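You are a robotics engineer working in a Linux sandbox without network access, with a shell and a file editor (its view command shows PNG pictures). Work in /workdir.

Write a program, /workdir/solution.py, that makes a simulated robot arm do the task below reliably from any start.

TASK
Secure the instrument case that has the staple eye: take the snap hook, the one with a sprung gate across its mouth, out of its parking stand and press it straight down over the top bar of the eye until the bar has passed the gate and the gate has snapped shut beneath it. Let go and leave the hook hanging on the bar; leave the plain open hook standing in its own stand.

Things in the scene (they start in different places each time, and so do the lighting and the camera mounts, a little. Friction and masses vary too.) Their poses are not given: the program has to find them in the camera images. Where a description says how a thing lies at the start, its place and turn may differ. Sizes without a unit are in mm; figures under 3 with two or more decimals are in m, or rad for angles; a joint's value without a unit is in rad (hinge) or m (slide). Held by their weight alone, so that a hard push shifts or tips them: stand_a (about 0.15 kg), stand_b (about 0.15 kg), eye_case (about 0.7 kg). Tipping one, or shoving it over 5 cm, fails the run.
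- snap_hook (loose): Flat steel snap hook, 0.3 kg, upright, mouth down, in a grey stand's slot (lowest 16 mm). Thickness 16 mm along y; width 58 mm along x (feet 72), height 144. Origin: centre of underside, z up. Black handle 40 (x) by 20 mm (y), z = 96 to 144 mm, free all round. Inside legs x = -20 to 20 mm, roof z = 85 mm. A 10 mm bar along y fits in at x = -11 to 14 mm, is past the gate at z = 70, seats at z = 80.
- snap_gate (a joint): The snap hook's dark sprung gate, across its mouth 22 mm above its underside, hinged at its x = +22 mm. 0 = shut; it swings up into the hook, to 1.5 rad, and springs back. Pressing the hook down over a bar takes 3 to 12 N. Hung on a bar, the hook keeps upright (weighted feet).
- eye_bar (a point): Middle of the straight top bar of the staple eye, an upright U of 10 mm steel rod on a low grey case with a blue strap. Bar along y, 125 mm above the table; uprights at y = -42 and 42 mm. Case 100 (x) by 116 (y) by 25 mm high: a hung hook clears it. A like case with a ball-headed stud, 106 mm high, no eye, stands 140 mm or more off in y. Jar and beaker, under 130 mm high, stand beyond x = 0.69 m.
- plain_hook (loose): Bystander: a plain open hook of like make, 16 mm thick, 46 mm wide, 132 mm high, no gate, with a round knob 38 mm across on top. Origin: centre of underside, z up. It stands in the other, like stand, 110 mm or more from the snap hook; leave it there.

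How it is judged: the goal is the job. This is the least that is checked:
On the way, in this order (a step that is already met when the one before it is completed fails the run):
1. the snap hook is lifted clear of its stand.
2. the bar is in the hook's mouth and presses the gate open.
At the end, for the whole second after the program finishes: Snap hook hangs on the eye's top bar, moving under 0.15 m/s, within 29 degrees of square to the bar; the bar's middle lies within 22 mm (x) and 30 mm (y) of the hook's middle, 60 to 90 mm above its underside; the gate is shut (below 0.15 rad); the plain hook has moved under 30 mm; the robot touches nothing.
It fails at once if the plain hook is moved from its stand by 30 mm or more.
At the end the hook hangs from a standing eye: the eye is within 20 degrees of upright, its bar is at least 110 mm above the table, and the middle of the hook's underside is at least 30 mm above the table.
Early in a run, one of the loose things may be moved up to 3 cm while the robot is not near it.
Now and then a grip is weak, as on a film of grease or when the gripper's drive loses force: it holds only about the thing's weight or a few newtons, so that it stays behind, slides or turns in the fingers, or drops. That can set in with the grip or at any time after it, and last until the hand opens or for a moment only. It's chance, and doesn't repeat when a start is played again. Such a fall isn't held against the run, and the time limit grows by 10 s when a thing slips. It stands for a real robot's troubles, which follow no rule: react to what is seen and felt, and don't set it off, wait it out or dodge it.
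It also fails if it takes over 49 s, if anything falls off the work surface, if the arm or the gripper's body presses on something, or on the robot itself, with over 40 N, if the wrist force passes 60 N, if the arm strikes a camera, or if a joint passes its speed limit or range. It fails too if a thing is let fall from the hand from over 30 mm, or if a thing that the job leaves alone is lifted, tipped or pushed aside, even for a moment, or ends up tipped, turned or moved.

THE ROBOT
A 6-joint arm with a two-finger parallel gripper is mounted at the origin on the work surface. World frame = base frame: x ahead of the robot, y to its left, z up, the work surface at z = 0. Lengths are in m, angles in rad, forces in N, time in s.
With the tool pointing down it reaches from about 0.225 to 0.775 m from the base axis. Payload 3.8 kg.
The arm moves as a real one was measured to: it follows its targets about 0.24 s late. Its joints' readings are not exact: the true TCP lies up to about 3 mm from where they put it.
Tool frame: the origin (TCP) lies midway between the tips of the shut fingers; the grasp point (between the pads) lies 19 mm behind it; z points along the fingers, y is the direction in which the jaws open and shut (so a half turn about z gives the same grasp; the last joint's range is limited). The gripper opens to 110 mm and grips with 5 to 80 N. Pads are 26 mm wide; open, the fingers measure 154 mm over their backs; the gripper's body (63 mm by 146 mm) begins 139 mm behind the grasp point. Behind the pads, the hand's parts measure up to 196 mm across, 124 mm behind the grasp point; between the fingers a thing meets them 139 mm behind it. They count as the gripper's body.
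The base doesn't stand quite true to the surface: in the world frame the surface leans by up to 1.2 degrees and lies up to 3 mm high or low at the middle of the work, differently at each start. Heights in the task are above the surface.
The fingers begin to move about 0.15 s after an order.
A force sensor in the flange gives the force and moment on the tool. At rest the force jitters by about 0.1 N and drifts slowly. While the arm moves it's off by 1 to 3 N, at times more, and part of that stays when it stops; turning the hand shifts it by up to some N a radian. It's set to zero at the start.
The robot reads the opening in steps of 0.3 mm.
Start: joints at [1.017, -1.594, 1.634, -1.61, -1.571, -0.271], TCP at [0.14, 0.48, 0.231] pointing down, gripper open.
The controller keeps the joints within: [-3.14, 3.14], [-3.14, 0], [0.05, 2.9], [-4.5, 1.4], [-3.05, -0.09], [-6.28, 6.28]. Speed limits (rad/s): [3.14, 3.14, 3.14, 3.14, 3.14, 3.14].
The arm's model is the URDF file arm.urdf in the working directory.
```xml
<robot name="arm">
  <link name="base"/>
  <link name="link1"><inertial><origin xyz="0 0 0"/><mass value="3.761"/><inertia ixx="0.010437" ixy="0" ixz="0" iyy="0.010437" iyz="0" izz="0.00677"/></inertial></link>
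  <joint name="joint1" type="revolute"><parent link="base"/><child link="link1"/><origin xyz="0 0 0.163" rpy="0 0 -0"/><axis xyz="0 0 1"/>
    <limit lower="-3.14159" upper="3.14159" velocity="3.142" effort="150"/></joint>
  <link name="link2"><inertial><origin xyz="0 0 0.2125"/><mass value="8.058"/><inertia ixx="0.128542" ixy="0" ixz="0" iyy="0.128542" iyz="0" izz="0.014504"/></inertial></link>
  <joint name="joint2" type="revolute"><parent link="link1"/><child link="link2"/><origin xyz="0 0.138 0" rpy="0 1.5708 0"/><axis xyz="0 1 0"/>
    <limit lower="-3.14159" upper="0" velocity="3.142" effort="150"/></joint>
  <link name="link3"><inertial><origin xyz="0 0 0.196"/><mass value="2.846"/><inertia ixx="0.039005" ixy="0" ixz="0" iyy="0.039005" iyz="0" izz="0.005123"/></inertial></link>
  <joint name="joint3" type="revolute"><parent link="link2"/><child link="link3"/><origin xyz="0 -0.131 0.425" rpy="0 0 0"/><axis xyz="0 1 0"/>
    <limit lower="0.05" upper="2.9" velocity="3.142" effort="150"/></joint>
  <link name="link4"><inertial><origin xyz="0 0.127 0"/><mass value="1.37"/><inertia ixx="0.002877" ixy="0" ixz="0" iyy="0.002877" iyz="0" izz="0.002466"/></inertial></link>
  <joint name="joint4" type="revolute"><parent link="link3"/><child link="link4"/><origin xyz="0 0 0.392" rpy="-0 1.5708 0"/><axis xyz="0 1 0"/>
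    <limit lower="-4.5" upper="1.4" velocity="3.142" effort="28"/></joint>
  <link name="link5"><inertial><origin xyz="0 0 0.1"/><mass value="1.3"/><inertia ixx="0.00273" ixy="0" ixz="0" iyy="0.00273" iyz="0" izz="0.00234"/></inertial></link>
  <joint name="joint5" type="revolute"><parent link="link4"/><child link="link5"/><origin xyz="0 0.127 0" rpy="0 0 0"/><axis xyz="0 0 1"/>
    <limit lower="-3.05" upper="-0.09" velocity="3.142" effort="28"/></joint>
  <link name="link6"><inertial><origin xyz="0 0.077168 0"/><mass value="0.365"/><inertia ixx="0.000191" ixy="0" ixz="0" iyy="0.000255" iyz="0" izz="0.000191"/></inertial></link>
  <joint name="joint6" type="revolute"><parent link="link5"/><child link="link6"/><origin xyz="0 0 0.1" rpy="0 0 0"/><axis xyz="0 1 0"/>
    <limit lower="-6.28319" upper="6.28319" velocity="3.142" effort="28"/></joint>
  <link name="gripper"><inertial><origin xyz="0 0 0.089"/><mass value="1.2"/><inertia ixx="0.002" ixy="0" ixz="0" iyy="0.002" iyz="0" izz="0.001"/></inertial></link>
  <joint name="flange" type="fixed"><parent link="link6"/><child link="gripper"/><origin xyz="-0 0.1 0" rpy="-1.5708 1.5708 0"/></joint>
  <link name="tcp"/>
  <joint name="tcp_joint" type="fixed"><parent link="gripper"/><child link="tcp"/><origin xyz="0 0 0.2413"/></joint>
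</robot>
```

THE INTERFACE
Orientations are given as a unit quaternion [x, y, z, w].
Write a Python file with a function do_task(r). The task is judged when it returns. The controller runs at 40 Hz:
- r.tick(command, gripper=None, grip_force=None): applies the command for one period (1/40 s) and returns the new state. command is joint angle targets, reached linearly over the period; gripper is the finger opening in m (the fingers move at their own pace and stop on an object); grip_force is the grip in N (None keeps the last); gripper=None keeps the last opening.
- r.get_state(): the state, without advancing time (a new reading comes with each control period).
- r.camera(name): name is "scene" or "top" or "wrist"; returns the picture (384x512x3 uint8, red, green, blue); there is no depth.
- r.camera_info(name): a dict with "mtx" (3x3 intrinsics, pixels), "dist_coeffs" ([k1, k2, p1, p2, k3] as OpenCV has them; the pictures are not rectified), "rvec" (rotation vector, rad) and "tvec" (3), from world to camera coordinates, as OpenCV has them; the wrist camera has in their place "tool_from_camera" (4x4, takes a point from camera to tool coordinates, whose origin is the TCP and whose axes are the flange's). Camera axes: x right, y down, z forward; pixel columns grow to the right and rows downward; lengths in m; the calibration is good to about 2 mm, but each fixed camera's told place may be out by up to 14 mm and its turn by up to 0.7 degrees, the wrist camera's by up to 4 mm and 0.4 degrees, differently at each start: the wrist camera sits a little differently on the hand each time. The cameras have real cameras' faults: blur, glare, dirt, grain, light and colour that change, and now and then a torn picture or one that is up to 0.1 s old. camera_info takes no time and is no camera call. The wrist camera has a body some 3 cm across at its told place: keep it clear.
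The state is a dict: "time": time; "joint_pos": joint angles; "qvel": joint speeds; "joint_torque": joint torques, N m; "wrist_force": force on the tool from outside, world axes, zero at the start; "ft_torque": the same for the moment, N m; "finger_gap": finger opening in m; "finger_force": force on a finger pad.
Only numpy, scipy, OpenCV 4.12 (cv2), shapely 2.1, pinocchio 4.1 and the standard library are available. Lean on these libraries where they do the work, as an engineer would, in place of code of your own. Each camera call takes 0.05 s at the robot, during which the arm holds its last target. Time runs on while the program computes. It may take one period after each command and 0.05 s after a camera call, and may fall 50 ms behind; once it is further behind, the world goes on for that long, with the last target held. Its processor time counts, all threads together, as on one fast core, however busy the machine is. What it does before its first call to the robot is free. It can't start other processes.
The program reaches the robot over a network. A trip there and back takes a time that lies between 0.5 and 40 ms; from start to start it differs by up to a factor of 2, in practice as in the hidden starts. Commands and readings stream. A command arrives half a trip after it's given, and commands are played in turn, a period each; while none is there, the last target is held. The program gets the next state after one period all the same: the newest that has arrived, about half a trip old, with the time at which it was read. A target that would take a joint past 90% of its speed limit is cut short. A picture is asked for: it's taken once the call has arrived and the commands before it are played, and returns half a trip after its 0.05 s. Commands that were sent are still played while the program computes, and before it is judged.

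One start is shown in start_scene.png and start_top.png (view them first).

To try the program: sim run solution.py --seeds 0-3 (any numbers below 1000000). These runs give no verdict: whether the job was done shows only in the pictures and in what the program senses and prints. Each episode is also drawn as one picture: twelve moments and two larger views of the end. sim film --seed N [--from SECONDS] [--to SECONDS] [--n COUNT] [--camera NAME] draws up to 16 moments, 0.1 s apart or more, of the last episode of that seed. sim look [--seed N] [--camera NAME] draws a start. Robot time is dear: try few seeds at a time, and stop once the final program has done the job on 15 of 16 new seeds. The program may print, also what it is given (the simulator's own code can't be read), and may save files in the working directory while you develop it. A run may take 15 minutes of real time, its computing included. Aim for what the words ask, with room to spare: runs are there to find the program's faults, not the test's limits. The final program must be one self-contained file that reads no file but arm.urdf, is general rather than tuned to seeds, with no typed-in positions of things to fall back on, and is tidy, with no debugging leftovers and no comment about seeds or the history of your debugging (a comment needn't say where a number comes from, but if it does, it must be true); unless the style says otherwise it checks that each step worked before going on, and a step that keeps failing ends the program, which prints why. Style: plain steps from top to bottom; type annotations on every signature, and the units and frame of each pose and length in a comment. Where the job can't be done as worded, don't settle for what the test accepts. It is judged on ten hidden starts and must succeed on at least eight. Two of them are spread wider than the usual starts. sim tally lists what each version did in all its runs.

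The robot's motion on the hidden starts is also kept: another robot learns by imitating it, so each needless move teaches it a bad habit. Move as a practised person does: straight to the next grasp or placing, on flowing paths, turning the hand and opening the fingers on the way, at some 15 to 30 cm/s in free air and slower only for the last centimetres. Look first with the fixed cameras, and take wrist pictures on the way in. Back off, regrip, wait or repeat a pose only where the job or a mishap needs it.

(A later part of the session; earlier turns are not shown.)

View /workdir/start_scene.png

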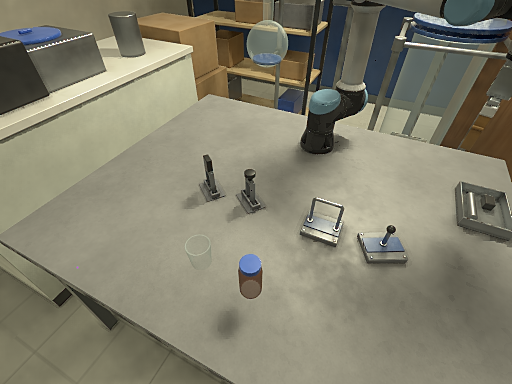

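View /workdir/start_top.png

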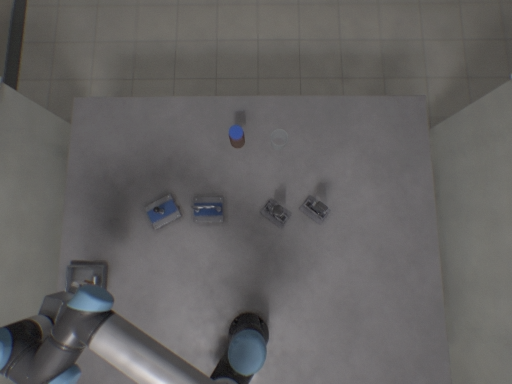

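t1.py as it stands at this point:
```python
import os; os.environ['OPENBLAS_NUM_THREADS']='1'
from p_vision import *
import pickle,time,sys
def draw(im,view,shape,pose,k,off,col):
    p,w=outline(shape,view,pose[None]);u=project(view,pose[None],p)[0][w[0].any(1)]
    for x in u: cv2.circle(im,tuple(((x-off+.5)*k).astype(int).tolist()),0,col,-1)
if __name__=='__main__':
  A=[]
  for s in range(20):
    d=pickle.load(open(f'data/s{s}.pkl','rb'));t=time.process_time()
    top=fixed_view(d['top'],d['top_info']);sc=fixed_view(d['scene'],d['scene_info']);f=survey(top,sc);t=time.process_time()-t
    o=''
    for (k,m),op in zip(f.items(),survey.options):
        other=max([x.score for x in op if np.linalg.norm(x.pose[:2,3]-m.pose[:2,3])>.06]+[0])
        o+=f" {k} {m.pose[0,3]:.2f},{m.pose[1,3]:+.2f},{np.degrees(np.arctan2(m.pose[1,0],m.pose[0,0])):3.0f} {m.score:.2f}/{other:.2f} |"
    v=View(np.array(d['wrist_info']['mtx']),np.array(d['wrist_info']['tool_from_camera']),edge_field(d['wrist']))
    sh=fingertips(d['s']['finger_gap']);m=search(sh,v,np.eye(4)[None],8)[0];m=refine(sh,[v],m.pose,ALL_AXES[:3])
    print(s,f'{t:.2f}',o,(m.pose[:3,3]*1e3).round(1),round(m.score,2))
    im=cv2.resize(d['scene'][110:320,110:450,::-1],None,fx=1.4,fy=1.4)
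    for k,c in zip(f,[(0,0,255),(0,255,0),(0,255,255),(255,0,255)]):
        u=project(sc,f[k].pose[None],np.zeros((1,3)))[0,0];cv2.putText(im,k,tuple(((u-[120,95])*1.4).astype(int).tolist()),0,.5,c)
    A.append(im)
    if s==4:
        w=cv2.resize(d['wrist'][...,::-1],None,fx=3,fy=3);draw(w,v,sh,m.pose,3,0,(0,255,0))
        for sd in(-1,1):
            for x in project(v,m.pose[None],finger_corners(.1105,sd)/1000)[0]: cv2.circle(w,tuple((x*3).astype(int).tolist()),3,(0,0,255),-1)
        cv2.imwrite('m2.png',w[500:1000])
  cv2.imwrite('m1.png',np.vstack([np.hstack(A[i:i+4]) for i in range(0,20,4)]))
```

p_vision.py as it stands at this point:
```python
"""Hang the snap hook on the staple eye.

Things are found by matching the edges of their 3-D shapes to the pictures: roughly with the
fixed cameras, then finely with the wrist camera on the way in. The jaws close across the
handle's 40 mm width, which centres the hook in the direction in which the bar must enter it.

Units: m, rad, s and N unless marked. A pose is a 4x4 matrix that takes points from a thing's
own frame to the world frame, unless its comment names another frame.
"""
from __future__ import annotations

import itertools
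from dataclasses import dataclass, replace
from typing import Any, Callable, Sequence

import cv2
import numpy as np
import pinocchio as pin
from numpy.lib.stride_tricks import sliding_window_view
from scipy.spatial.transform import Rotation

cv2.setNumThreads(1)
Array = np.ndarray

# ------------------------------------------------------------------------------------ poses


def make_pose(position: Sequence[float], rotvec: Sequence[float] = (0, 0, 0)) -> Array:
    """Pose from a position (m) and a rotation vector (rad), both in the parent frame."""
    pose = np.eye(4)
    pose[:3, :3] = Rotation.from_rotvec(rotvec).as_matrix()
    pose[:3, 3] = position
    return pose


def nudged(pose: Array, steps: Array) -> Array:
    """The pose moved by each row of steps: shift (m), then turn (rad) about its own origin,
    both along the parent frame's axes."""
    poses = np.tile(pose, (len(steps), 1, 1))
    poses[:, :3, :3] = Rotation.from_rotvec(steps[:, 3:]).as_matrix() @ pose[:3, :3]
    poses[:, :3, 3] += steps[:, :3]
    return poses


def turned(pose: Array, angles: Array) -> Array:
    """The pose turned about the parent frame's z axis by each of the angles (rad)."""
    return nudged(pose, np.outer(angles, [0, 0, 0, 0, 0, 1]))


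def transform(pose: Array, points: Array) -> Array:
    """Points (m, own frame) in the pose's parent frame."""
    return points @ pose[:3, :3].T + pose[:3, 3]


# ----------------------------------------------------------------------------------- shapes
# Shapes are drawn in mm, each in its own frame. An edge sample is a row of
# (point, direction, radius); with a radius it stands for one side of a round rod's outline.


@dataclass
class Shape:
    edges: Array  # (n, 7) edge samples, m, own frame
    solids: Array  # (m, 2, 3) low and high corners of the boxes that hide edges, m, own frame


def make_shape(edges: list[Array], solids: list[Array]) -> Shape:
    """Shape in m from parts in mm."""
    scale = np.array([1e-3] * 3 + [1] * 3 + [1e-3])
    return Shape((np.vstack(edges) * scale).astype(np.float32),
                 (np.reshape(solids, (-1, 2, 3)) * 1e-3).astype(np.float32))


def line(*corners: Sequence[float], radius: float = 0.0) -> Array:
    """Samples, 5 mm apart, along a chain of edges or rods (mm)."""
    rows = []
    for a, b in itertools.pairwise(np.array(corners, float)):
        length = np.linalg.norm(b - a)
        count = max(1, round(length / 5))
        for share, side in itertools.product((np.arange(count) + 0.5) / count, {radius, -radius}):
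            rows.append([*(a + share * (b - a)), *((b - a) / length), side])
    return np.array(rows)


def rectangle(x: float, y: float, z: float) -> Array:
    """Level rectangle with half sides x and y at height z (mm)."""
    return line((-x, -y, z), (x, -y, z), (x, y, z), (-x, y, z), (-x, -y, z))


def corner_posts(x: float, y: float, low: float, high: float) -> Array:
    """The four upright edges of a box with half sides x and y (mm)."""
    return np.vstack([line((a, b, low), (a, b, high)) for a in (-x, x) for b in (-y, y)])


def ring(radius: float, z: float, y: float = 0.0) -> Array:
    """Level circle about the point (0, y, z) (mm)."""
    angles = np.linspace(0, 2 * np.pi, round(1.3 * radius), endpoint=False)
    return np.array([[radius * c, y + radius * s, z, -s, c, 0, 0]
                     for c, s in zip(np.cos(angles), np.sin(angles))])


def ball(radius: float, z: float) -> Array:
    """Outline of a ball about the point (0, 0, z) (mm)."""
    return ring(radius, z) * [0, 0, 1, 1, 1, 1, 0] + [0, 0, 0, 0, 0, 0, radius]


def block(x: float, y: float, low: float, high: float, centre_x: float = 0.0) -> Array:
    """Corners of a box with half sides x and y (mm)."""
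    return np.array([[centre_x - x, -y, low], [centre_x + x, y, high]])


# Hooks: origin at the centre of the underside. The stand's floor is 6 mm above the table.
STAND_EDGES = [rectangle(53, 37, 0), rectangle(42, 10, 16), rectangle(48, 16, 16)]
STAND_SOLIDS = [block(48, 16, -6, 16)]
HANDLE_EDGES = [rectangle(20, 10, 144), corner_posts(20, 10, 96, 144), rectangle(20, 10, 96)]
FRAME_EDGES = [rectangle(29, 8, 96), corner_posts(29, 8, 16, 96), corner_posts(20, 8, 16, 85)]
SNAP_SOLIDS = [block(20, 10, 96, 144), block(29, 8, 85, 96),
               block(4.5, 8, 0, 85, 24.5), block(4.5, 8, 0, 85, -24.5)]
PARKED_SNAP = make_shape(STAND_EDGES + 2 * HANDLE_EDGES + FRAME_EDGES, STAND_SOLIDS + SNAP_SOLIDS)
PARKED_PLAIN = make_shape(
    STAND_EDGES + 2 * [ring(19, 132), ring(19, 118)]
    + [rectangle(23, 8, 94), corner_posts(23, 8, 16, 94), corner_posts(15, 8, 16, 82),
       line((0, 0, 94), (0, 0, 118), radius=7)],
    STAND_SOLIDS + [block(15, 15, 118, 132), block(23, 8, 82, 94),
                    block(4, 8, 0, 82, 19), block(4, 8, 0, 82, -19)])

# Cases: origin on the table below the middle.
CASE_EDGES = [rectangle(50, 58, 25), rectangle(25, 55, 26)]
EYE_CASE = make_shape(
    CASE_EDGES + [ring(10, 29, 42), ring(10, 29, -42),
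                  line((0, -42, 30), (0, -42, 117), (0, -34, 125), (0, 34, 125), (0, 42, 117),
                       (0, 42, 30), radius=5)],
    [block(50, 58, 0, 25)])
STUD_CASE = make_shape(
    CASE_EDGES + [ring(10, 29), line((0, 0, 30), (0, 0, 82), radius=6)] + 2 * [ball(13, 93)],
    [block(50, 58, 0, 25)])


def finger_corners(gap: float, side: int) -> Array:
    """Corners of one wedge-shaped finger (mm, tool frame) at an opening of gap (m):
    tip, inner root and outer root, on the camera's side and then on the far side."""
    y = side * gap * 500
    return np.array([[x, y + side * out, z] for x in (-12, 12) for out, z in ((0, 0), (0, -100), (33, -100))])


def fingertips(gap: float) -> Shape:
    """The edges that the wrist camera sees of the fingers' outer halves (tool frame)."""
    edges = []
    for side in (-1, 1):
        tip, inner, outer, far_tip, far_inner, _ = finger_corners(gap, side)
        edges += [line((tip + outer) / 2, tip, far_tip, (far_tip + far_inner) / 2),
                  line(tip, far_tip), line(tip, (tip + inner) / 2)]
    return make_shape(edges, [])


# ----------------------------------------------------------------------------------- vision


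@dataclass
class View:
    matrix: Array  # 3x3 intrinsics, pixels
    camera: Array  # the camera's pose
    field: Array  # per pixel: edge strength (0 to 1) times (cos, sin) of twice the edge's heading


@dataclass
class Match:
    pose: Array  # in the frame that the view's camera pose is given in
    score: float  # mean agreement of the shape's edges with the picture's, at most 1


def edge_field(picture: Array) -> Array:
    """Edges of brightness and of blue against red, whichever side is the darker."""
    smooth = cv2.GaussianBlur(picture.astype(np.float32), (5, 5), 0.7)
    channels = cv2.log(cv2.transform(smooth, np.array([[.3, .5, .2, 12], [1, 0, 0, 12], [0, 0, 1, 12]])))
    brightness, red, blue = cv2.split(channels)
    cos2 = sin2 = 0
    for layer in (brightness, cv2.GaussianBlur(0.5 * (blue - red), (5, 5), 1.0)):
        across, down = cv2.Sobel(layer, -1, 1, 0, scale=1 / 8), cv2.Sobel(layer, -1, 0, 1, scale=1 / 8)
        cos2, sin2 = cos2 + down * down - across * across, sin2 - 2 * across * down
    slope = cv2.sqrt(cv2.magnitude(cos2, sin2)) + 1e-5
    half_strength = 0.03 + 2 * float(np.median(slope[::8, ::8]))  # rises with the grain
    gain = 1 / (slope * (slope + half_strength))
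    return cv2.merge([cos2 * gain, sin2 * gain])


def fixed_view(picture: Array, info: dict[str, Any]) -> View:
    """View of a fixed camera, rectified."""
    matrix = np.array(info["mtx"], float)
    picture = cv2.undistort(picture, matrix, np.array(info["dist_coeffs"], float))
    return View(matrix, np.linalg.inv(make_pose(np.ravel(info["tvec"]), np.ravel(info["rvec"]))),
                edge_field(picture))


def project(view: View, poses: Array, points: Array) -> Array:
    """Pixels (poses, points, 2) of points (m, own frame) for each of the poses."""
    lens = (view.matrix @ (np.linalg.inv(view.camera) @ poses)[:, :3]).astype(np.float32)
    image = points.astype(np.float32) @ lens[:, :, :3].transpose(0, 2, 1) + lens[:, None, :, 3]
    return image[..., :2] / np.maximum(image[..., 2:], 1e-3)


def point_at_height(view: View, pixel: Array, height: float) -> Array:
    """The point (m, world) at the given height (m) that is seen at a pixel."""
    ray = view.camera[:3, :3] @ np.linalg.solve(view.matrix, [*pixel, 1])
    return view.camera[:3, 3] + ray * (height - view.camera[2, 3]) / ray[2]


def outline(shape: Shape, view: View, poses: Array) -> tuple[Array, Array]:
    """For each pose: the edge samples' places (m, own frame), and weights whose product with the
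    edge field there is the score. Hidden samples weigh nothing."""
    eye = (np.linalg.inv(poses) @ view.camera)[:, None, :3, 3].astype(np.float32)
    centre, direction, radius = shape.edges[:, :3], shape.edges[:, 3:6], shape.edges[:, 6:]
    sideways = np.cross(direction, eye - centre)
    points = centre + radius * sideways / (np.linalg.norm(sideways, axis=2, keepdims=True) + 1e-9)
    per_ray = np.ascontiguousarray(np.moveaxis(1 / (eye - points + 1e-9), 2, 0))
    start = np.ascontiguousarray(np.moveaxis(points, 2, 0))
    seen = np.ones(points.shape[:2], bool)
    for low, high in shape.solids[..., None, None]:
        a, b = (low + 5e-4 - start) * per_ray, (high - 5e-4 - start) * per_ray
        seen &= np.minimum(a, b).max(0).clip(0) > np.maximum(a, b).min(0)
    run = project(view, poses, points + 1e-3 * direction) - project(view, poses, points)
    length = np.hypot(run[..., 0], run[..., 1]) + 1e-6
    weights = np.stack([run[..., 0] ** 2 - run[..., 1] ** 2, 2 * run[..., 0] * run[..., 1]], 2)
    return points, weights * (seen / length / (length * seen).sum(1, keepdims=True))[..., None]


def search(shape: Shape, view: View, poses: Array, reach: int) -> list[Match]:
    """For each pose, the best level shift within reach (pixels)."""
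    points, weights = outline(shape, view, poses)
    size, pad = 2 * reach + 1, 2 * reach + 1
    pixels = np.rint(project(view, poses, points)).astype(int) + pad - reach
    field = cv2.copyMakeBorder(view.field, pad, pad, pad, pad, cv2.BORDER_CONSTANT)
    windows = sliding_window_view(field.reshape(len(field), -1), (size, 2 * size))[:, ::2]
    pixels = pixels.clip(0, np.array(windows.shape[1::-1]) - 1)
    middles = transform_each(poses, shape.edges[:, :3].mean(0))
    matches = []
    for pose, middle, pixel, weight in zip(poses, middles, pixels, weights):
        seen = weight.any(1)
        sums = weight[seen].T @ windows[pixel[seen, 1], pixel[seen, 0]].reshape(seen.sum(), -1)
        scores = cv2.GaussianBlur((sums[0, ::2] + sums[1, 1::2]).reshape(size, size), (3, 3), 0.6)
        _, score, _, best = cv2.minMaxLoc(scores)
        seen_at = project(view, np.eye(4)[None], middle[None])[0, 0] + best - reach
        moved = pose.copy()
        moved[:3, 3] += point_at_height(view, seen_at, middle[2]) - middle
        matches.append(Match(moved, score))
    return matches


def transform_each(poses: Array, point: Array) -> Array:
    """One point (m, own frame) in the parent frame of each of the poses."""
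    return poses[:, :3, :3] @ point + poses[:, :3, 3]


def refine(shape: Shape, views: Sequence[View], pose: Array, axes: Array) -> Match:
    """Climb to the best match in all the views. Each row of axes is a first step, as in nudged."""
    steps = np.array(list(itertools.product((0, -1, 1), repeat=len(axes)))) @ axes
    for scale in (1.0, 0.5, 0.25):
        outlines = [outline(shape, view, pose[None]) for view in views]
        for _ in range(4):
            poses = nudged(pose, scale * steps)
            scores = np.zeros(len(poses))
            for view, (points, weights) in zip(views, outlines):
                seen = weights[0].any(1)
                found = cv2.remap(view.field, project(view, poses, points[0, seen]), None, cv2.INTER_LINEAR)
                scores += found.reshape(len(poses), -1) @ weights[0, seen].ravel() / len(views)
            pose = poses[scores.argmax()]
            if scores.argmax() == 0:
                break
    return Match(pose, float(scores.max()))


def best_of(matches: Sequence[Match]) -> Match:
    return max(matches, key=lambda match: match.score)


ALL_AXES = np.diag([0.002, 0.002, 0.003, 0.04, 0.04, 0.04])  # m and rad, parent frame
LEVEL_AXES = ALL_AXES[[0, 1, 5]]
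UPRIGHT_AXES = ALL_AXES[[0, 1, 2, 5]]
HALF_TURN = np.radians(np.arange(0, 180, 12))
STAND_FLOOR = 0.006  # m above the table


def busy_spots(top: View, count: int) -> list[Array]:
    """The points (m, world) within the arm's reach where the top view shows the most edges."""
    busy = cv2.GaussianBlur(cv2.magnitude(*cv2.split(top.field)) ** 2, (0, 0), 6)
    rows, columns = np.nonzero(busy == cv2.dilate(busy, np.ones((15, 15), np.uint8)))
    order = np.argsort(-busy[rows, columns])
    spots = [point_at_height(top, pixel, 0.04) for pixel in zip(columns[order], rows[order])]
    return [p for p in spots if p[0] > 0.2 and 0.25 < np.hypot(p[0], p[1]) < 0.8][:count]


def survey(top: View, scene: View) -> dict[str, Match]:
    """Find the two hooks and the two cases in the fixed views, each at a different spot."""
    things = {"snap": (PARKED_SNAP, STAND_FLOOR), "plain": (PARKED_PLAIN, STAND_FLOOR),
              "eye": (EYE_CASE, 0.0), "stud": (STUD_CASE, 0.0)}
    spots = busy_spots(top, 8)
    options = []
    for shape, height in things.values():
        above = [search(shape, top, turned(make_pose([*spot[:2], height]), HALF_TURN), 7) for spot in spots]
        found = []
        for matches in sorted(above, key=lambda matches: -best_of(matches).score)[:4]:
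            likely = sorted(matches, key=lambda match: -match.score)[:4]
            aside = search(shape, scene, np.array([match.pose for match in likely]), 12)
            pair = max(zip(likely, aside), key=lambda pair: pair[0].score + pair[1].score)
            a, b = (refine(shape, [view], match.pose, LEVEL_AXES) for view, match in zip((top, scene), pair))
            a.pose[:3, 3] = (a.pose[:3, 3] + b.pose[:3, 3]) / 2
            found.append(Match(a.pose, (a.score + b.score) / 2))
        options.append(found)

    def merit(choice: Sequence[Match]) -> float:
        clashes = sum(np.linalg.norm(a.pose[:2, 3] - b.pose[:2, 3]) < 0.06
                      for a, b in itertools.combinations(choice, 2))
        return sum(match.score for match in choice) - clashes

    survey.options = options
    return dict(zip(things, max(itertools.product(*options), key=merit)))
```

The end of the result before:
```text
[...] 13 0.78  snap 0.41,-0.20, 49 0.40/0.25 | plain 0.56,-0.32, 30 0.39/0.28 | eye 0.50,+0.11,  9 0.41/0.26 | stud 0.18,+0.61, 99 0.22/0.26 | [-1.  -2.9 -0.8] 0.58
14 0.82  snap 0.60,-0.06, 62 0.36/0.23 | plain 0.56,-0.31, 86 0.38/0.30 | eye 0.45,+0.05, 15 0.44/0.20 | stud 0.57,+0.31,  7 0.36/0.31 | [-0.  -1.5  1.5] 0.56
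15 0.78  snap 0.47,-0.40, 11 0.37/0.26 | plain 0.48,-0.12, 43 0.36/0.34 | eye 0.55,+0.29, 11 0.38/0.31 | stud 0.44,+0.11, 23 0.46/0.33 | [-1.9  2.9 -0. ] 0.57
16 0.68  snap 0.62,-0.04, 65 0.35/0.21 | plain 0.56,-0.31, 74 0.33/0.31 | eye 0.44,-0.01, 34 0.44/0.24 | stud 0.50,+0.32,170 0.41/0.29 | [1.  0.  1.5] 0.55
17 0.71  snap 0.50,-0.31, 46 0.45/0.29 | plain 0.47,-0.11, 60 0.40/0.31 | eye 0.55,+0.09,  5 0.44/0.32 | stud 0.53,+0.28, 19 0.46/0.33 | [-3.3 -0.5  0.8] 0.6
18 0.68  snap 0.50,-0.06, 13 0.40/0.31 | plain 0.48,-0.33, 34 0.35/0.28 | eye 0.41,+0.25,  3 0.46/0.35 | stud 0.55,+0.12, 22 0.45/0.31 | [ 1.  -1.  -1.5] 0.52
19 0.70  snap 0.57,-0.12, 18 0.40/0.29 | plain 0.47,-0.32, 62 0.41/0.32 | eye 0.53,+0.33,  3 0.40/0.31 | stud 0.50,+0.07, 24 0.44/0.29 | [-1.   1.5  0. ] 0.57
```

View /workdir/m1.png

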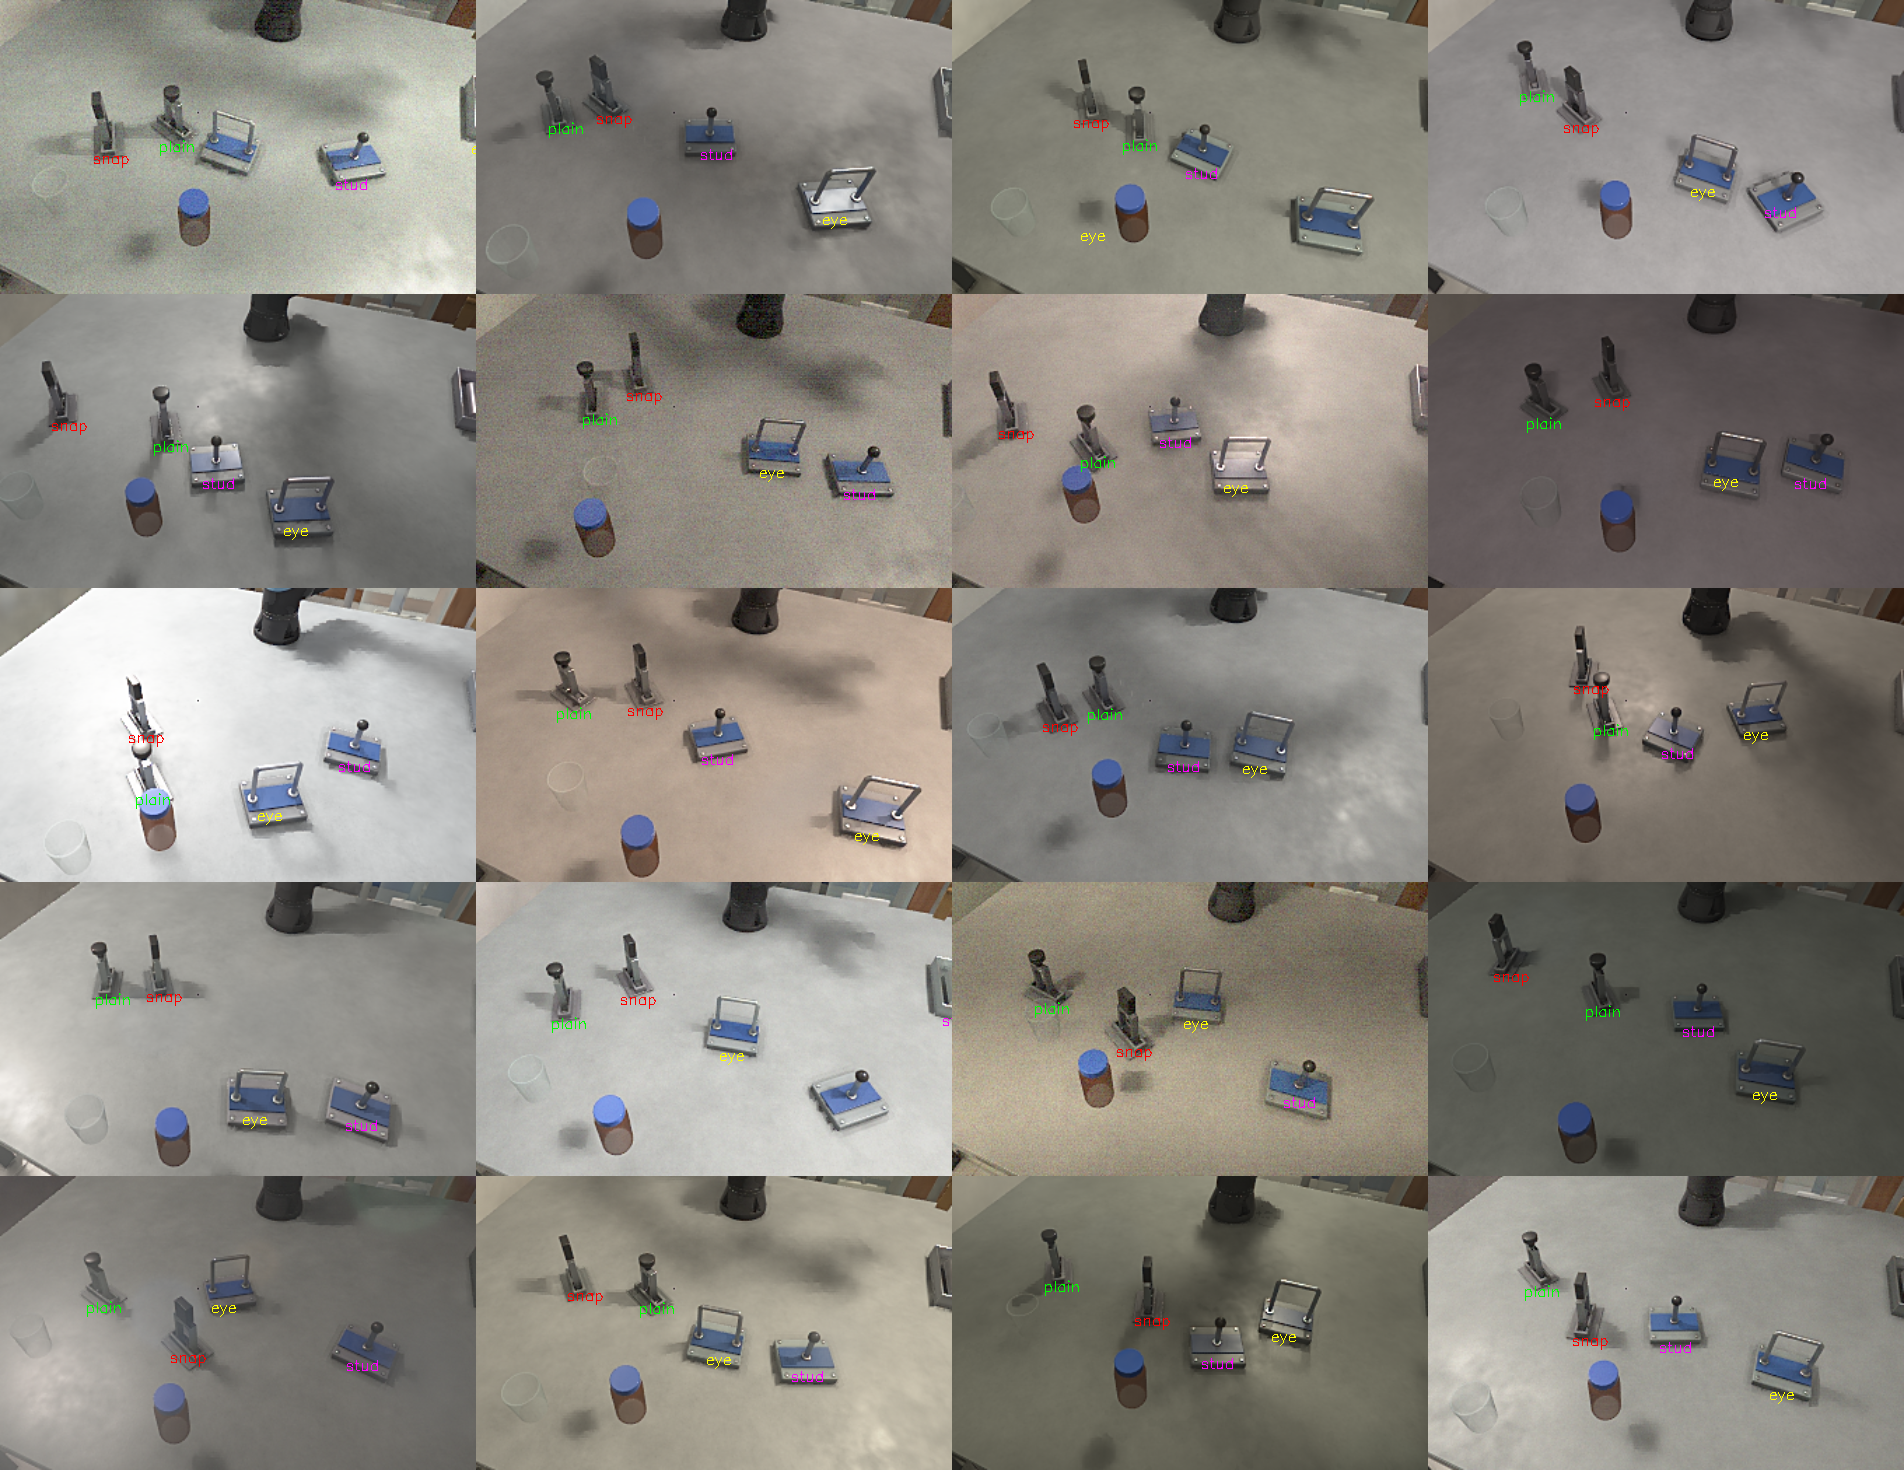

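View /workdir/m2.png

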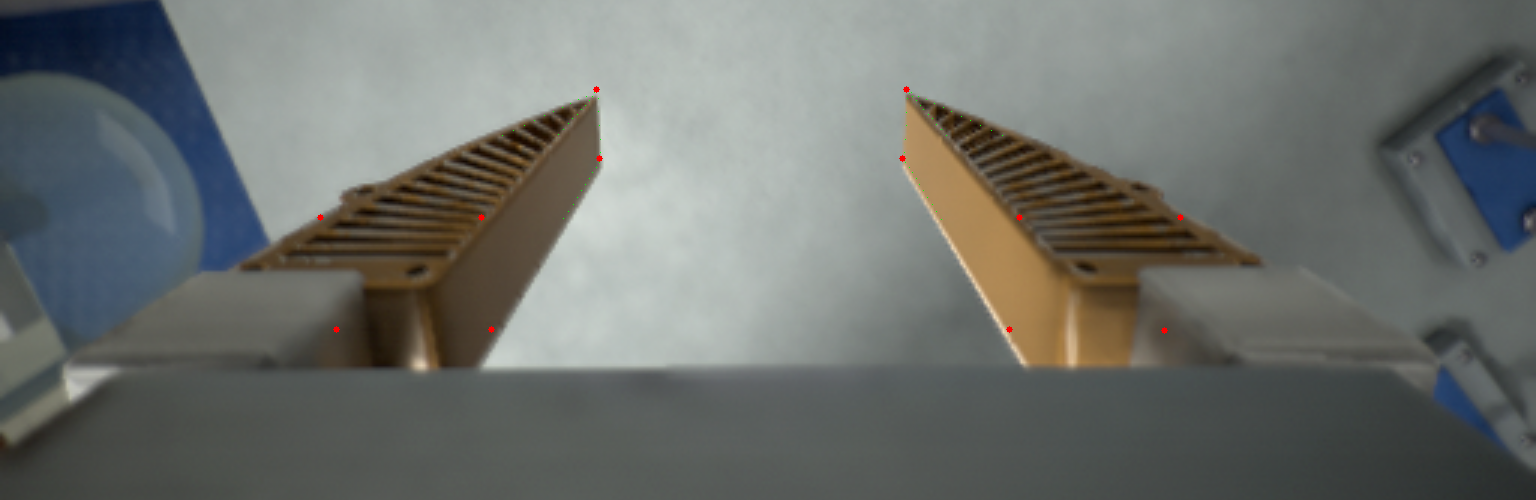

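```bash
cd /workdir; cat > t2.py <<'E'
from t1 import *
A=[]
for s in (0,1,2,13):
    d=pickle.load(open(f'data/s{s}.pkl','rb'));top=fixed_view(d['top'],d['top_info'])
    m=cv2.cvtColor((cv2.magnitude(*cv2.split(top.field))*255).astype(np.uint8),cv2.COLOR_GRAY2BGR)
    for p in busy_spots(top,8): cv2.circle(m,tuple(project(top,np.eye(4)[None],p[None])[0,0].astype(int).tolist()),2,(0,0,255),-1)
    A.append(cv2.resize(m[80:330,50:420],None,fx=2,fy=2))
cv2.imwrite('m1.png',np.vstack([np.hstack(A[:2]),np.hstack(A[2:])]))
V=[]
for s in range(20):
    d=pickle.load(open(f'data/s{s}.pkl','rb'));V.append(View(np.array(d['wrist_info']['mtx']),np.array(d['wrist_info']['tool_from_camera']),edge_field(d['wrist'])))
def sh(p):
    e=[]
    for s in(-1,1):
        y=55.25*s
        e+=[line((-p[2],y+s*p[3],-50),(-p[0],y+s*p[4],0)),line((-p[0],y,0),(p[0],y,0),(p[1],y,-50)),line((-p[0],y,0),(p[0],y,0))]
    return make_shape(e,[])
def ev(p):
    S=sh(p);ms=[refine(S,[v],search(S,v,np.eye(4)[None],8)[0].pose,ALL_AXES[:2]) for v in V]
    o=np.array([m.pose[:3,3] for m in ms])*1e3
    return np.mean([m.score for m in ms]),o
p=np.array([12,12,12,16.5,0.])
for it in range(3):
    for j in (0,1,3,4):
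        ds=[0,-.5,.5,-1,1,-2,2];p[j]+=ds[np.argmax([ev(p+np.eye(5)[j]*q)[0] for q in ds])]
    s,o=ev(p);print(p,s,o.mean(0),o.std(0))
print(o.round(1).T)
E
python t2.py
```

View /workdir/m1.png

```text
[11.  14.  12.  18.5  2. ] 0.7028385043144226 [-0.86477564 -0.52099276  0.        ] [1.58372312e+00 1.61870264e+00 8.77708367e-15]
[11.  16.  12.  20.5  2.5] 0.7241576939821244 [-0.60396361 -0.49518743  0.        ] [1.69596563 1.60962322 0.        ]
[11.  15.  12.  22.5  4.5] 0.7327564537525177 [ 0.15162375 -0.52024497  0.        ] [1.59734422 1.57453471 0.        ]
[[ 1.9  1.   2.4 -0.5 -1.9 -3.4 -0.  -0.5  0.5 -0.5  1.4  2.4 -1.4 -0.5
   1.  -0.5  1.9 -2.4  1.9  0. ]
 [-1.5  2.  -1.5 -1.  -1.  -1.5 -2.  -0.   0.5 -2.5  2.  -2.  -0.5 -3.
  -1.5  3.   0.  -0.  -1.5  1.5]
 [ 0.   0.   0.   0.   0.   0.   0.   0.   0.   0.   0.   0.   0.   0.
   0.   0.   0.   0.   0.   0. ]]
```

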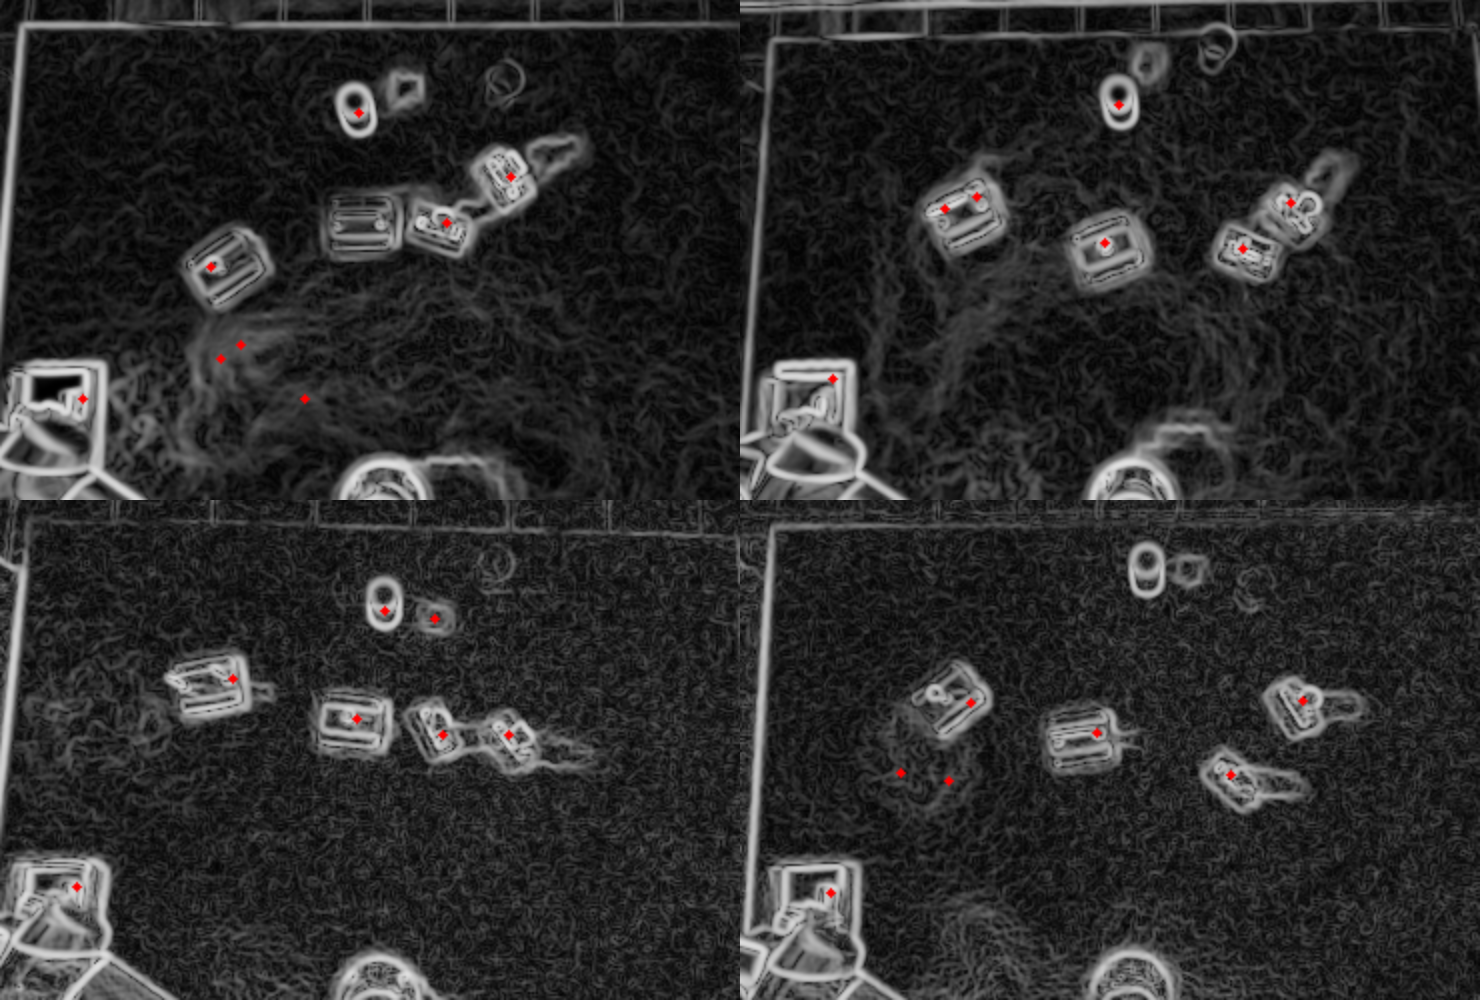

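```bash
cd /workdir; python - <<'E'
s=open('p_vision.py').read()
a=s.index('def finger_corners'); b=s.index('# ----------------------------------------------------------------------------------- vision')
s=s[:a]+'''def fingertips(gap: float) -> Shape:
    """Outline of the fingers' last 50 mm at an opening of gap (m), in the tool frame."""
    edges = []
    for side in (-1, 1):
        y = side * gap * 500
        edges += [line((-12, y + side * 22.5, -50), (-11, y + side * 4.5, 0)),
                  line((-11, y, 0), (11, y, 0)), line((-11, y, 0), (11, y, 0), (15, y, -50))]
    return make_shape(edges, [])


'''+s[b:]
s=s.replace('''PARKED_SNAP =''','''STAND = make_shape(STAND_EDGES, STAND_SOLIDS)
SNAP = make_shape(HANDLE_EDGES + FRAME_EDGES, SNAP_SOLIDS)
PARKED_SNAP =''').replace('''EYE_CASE =''','''CASE = make_shape(CASE_EDGES, [])
EYE_CASE =''')
a=s.index('def busy_spots'); b=s.index('        found = []')
s=s[:a]+'''def scan(shape: Shape, top: View, poses: Array, count: int) -> list[Array]:
    """The likeliest places of a low shape in the top view, within the arm's reach. The poses give
    its possible turns and its height; the result holds the best of them, moved to each place."""
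    points, weights = outline(shape, top, poses)
    half = 42  # pixels
    origins = project(top, poses, np.zeros((1, 3)))
    pixels = np.rint(project(top, poses, points) - origins).astype(int) + half
    # Picture of the work area: a box about the arm's reach (m, world).
    area = project(top, np.eye(4)[None], np.array([[x, y, 0] for x in (0.2, 0.8) for y in (-0.65, 0.65)]))[0]
    low, high = area.min(0).astype(int).clip(0), area.max(0).astype(int)
    field = cv2.GaussianBlur(top.field[low[1]:high[1], low[0]:high[0]], (3, 3), 0.6)
    scores = []
    for pixel, weight in zip(pixels, weights):
        kernel = np.zeros((2, 2 * half + 1, 2 * half + 1), np.float32)
        np.add.at(kernel, (slice(None), pixel[:, 1], pixel[:, 0]), weight.T)
        scores.append(sum(cv2.filter2D(layer, -1, part, borderType=cv2.BORDER_CONSTANT)
                          for layer, part in zip(cv2.split(field), kernel)))
    best = np.max(scores, 0)
    places = []
    for _ in range(count):
        column, row = cv2.minMaxLoc(best)[3]
        pose = poses[np.argmax([score[row, column] for score in scores])].copy()
        pose[:3, 3] = point_at_height(top, low + (column, row), pose[2, 3])
        places.append(pose)
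        cv2.circle(best, (column, row), 15, -1, cv2.FILLED)
    return places


WORK_MIDDLE = (0.5, 0.0)  # m, world: midway between the arm's least and greatest reach


def survey(top: View, scene: View) -> dict[str, Match]:
    """Find the two hooks and the two cases in the fixed views, each at a different place."""
    stands = scan(STAND, top, turned(make_pose([*WORK_MIDDLE, STAND_FLOOR]), HALF_TURN), 8)
    cases = scan(CASE, top, turned(make_pose([*WORK_MIDDLE, 0]), HALF_TURN), 5)
    things = {"snap": (PARKED_SNAP, stands), "plain": (PARKED_PLAIN, stands),
              "eye": (EYE_CASE, cases), "stud": (STUD_CASE, cases)}
    options = []
    for shape, places in things.values():
        above = [search(shape, top, turned(place, HALF_TURN), 5) for place in places]
'''+s[b:]
s=s.replace("-best_of(matches).score)[:4]","-best_of(matches).score)[:3]").replace("for match in likely]), 12)","for match in likely]), 14)")
open('p_vision.py','w').write(s)
t=open('t1.py').read(); a=t.index('    if s==4'); b=t.index("  cv2.imwrite('m1"); open('t1.py','w').write((t[:a]+t[b:]).replace('ALL_AXES[:3]','ALL_AXES[:2]'))
E
python t1.py; cat > t3.py <<'E'
from t1 import *
for s in range(20):
    d=pickle.load(open(f'data/s{s}.pkl','rb'));top=fixed_view(d['top'],d['top_info']);sc=fixed_view(d['scene'],d['scene_info']);f=survey(top,sc)
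    t=time.process_time()
    st=scan(STAND, top, turned(make_pose([*WORK_MIDDLE, STAND_FLOOR]), HALF_TURN), 12);ca=scan(CASE, top, turned(make_pose([*WORK_MIDDLE, 0]), HALF_TURN), 8);t=time.process_time()-t
    print(s,round(t,2),[(lambda d:(int(d.argmin()),round(d.min()*1e3)))(np.array([np.linalg.norm(p[:2,3]-f[k].pose[:2,3]) for p in L])) for k,L in zip(f,(st,st,ca,ca))])
E
python t3.py
```

```text
0 0.93  snap 0.61,-0.24, 34 0.41/0.24 | plain 0.51,-0.11, 70 0.34/0.31 | eye 0.53,+0.04, -1 0.34/0.26 | stud 0.44,+0.31, 33 0.38/0.29 | [ 1.9 -1.5  0. ] 0.7
1 0.92  snap 0.48,-0.23, 72 0.32/0.24 | plain 0.55,-0.32,-140 0.30/0.24 | eye 0.56,+0.33, 24 0.46/0.28 | stud 0.49,+0.05, 19 0.43/0.34 | [1. 2. 0.] 0.78
2 0.97  snap 0.51,-0.24,-139 0.35/0.29 | plain 0.53,-0.09, 28 0.36/0.28 | eye 0.61,+0.36, 12 0.43/0.33 | stud 0.54,+0.07, -5 0.50/0.36 | [ 2.4 -1.5  0. ] 0.69
3 1.04  snap 0.51,-0.20,-115 0.38/0.21 | plain 0.46,-0.37,-142 0.36/0.33 | eye 0.57,+0.15,  1 0.41/0.30 | stud 0.56,+0.31, 47 0.46/0.32 | [-0.5 -1.   0. ] 0.75
4 0.97  snap 0.54,-0.39, 36 0.42/0.29 | plain 0.51,-0.11, 33 0.40/0.32 | eye 0.62,+0.24, 22 0.45/0.34 | stud 0.57,+0.04, 27 0.46/0.35 | [-1.9 -1.   0. ] 0.77
5 0.96  snap 0.40,-0.22, 37 0.41/0.20 | plain 0.53,-0.28, 32 0.39/0.28 | eye 0.49,+0.17, 22 0.40/0.28 | stud 0.46,+0.36, 22 0.42/0.25 | [-3.4 -1.5  0. ] 0.75
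6 1.00  snap 0.61,-0.37, 35 0.41/0.20 | plain 0.61,-0.14, 58 0.43/0.31 | eye 0.55,+0.18, 21 0.42/0.26 | stud 0.48,+0.01, 26 0.36/0.27 | [-0. -2.  0.] 0.69
7 0.97  snap 0.39,-0.16, 46 0.42/0.20 | plain 0.53,-0.28, 73 0.38/0.31 | eye 0.54,+0.19,  6 0.45/0.28 | stud 0.45,+0.34,  1 0.48/0.34 | [-0.5 -0.   0. ] 0.75
8 0.99  snap 0.54,-0.21, 54 0.35/0.23 | plain 0.70,-0.10, 51 0.34/0.27 | eye 0.64,+0.15, 30 0.45/0.25 | stud 0.44,+0.28, -1 0.44/0.35 | [0.5 0.5 0. ] 0.76
9 0.91  snap 0.45,-0.16, 49 0.38/0.20 | plain 0.54,-0.32,-102 0.32/0.29 | eye 0.58,+0.40,  7 0.39/0.31 | stud 0.52,+0.06, 36 0.45/0.29 | [-0.5 -2.5  0. ] 0.71
10 0.90  snap 0.60,-0.26, 54 0.43/0.23 | plain 0.24,+0.61, 69 0.21/0.30 | eye 0.51,+0.22,  6 0.41/0.32 | stud 0.58,+0.06, 16 0.45/0.29 | [1.4 2.  0. ] 0.79
11 0.85  snap 0.38,-0.23, 20 0.39/0.29 | plain 0.49,-0.11,-137 0.40/0.29 | eye 0.35,+0.23, 34 0.41/0.27 | stud 0.48,+0.07, -3 0.43/0.30 | [ 2.4 -2.   0. ] 0.73
12 0.88  snap 0.45,-0.22, 39 0.34/0.18 | plain 0.51,-0.32,-152 0.36/0.25 | eye 0.66,+0.14, 20 0.43/0.30 | stud 0.59,+0.33,  3 0.45/0.35 | [-1.4 -0.5  0. ] 0.74
13 0.94  snap 0.41,-0.20, 49 0.40/0.25 | plain 0.56,-0.32, 30 0.39/0.28 | eye 0.50,+0.11,  9 0.42/0.26 | stud 0.58,+0.37, 38 0.41/0.26 | [-0.5 -3.   0. ] 0.74
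14 0.91  snap 0.60,-0.06, 63 0.36/0.23 | plain 0.56,-0.31, 86 0.38/0.30 | eye 0.45,+0.05, 15 0.44/0.29 | stud 0.58,+0.31,  7 0.45/0.31 | [ 1.  -1.5  0. ] 0.72
15 0.93  snap 0.46,-0.40, 11 0.37/0.22 | plain 0.46,-0.40, 12 0.34/0.23 | eye 0.55,+0.28, 11 0.40/0.31 | stud 0.44,+0.11, 23 0.45/0.34 | [-0.5  3.   0. ] 0.72
16 0.89  snap 0.62,-0.04, 65 0.35/0.20 | plain 0.56,-0.31, 74 0.34/0.31 | eye 0.44,-0.01, 34 0.44/0.24 | stud 0.50,+0.32,170 0.41/0.29 | [1.9 0.  0. ] 0.74
17 0.94  snap 0.50,-0.31, 46 0.45/0.29 | plain 0.47,-0.11, 59 0.40/0.31 | eye 0.55,+0.09,  5 0.44/0.32 | stud 0.53,+0.28, 19 0.46/0.31 | [-2.4 -0.   0. ] 0.73
18 1.00  snap 0.50,-0.06, 13 0.40/0.31 | plain 0.48,-0.33, 34 0.35/0.28 | eye 0.41,+0.25,  3 0.46/0.35 | stud 0.55,+0.12, 23 0.45/0.31 | [ 1.9 -1.5  0. ] 0.67
19 0.98  snap 0.47,-0.32, 62 0.29/0.22 | plain 0.57,-0.12, 17 0.32/0.41 | eye 0.53,+0.32,  1 0.41/0.31 | stud 0.50,+0.07, 24 0.44/0.25 | [0.  1.5 0. ] 0.73
0 0.35 [(0, 8), (1, 13), (3, 16), (0, 15)]
1 0.25 [(3, 24), (6, 22), (1, 21), (0, 20)]
2 0.21 [(5, 22), (3, 8), (1, 14), (0, 5)]
3 0.22 [(2, 16), (5, 20), (0, 1), (1, 5)]
4 0.21 [(0, 8), (2, 2), (1, 5), (0, 4)]
5 0.35 [(2, 9), (0, 7), (2, 8), (0, 13)]
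6 0.31 [(0, 10), (3, 6), (1, 5), (0, 6)]
7 0.36 [(4, 9), (1, 2), (1, 4), (0, 6)]
8 0.36 [(1, 4), (4, 6), (1, 10), (0, 13)]
9 0.35 [(3, 5), (4, 11), (1, 11), (0, 8)]
10 0.35 [(1, 8), (2, 21), (2, 4), (0, 5)]
11 0.32 [(0, 6), (3, 9), (2, 20), (0, 11)]
12 0.34 [(1, 8), (3, 13), (1, 8), (0, 14)]
13 0.32 [(2, 6), (1, 4), (0, 6), (2, 17)]
14 0.37 [(3, 5), (1, 1), (0, 25), (1, 10)]
15 0.36 [(0, 14), (0, 14), (1, 10), (0, 4)]
16 0.36 [(1, 18), (3, 22), (1, 21), (0, 10)]
17 0.34 [(3, 17), (1, 14), (1, 13), (0, 15)]
18 0.33 [(3, 7), (7, 6), (1, 5), (0, 4)]
19 0.35 [(2, 11), (3, 7), (1, 15), (0, 10)]
```

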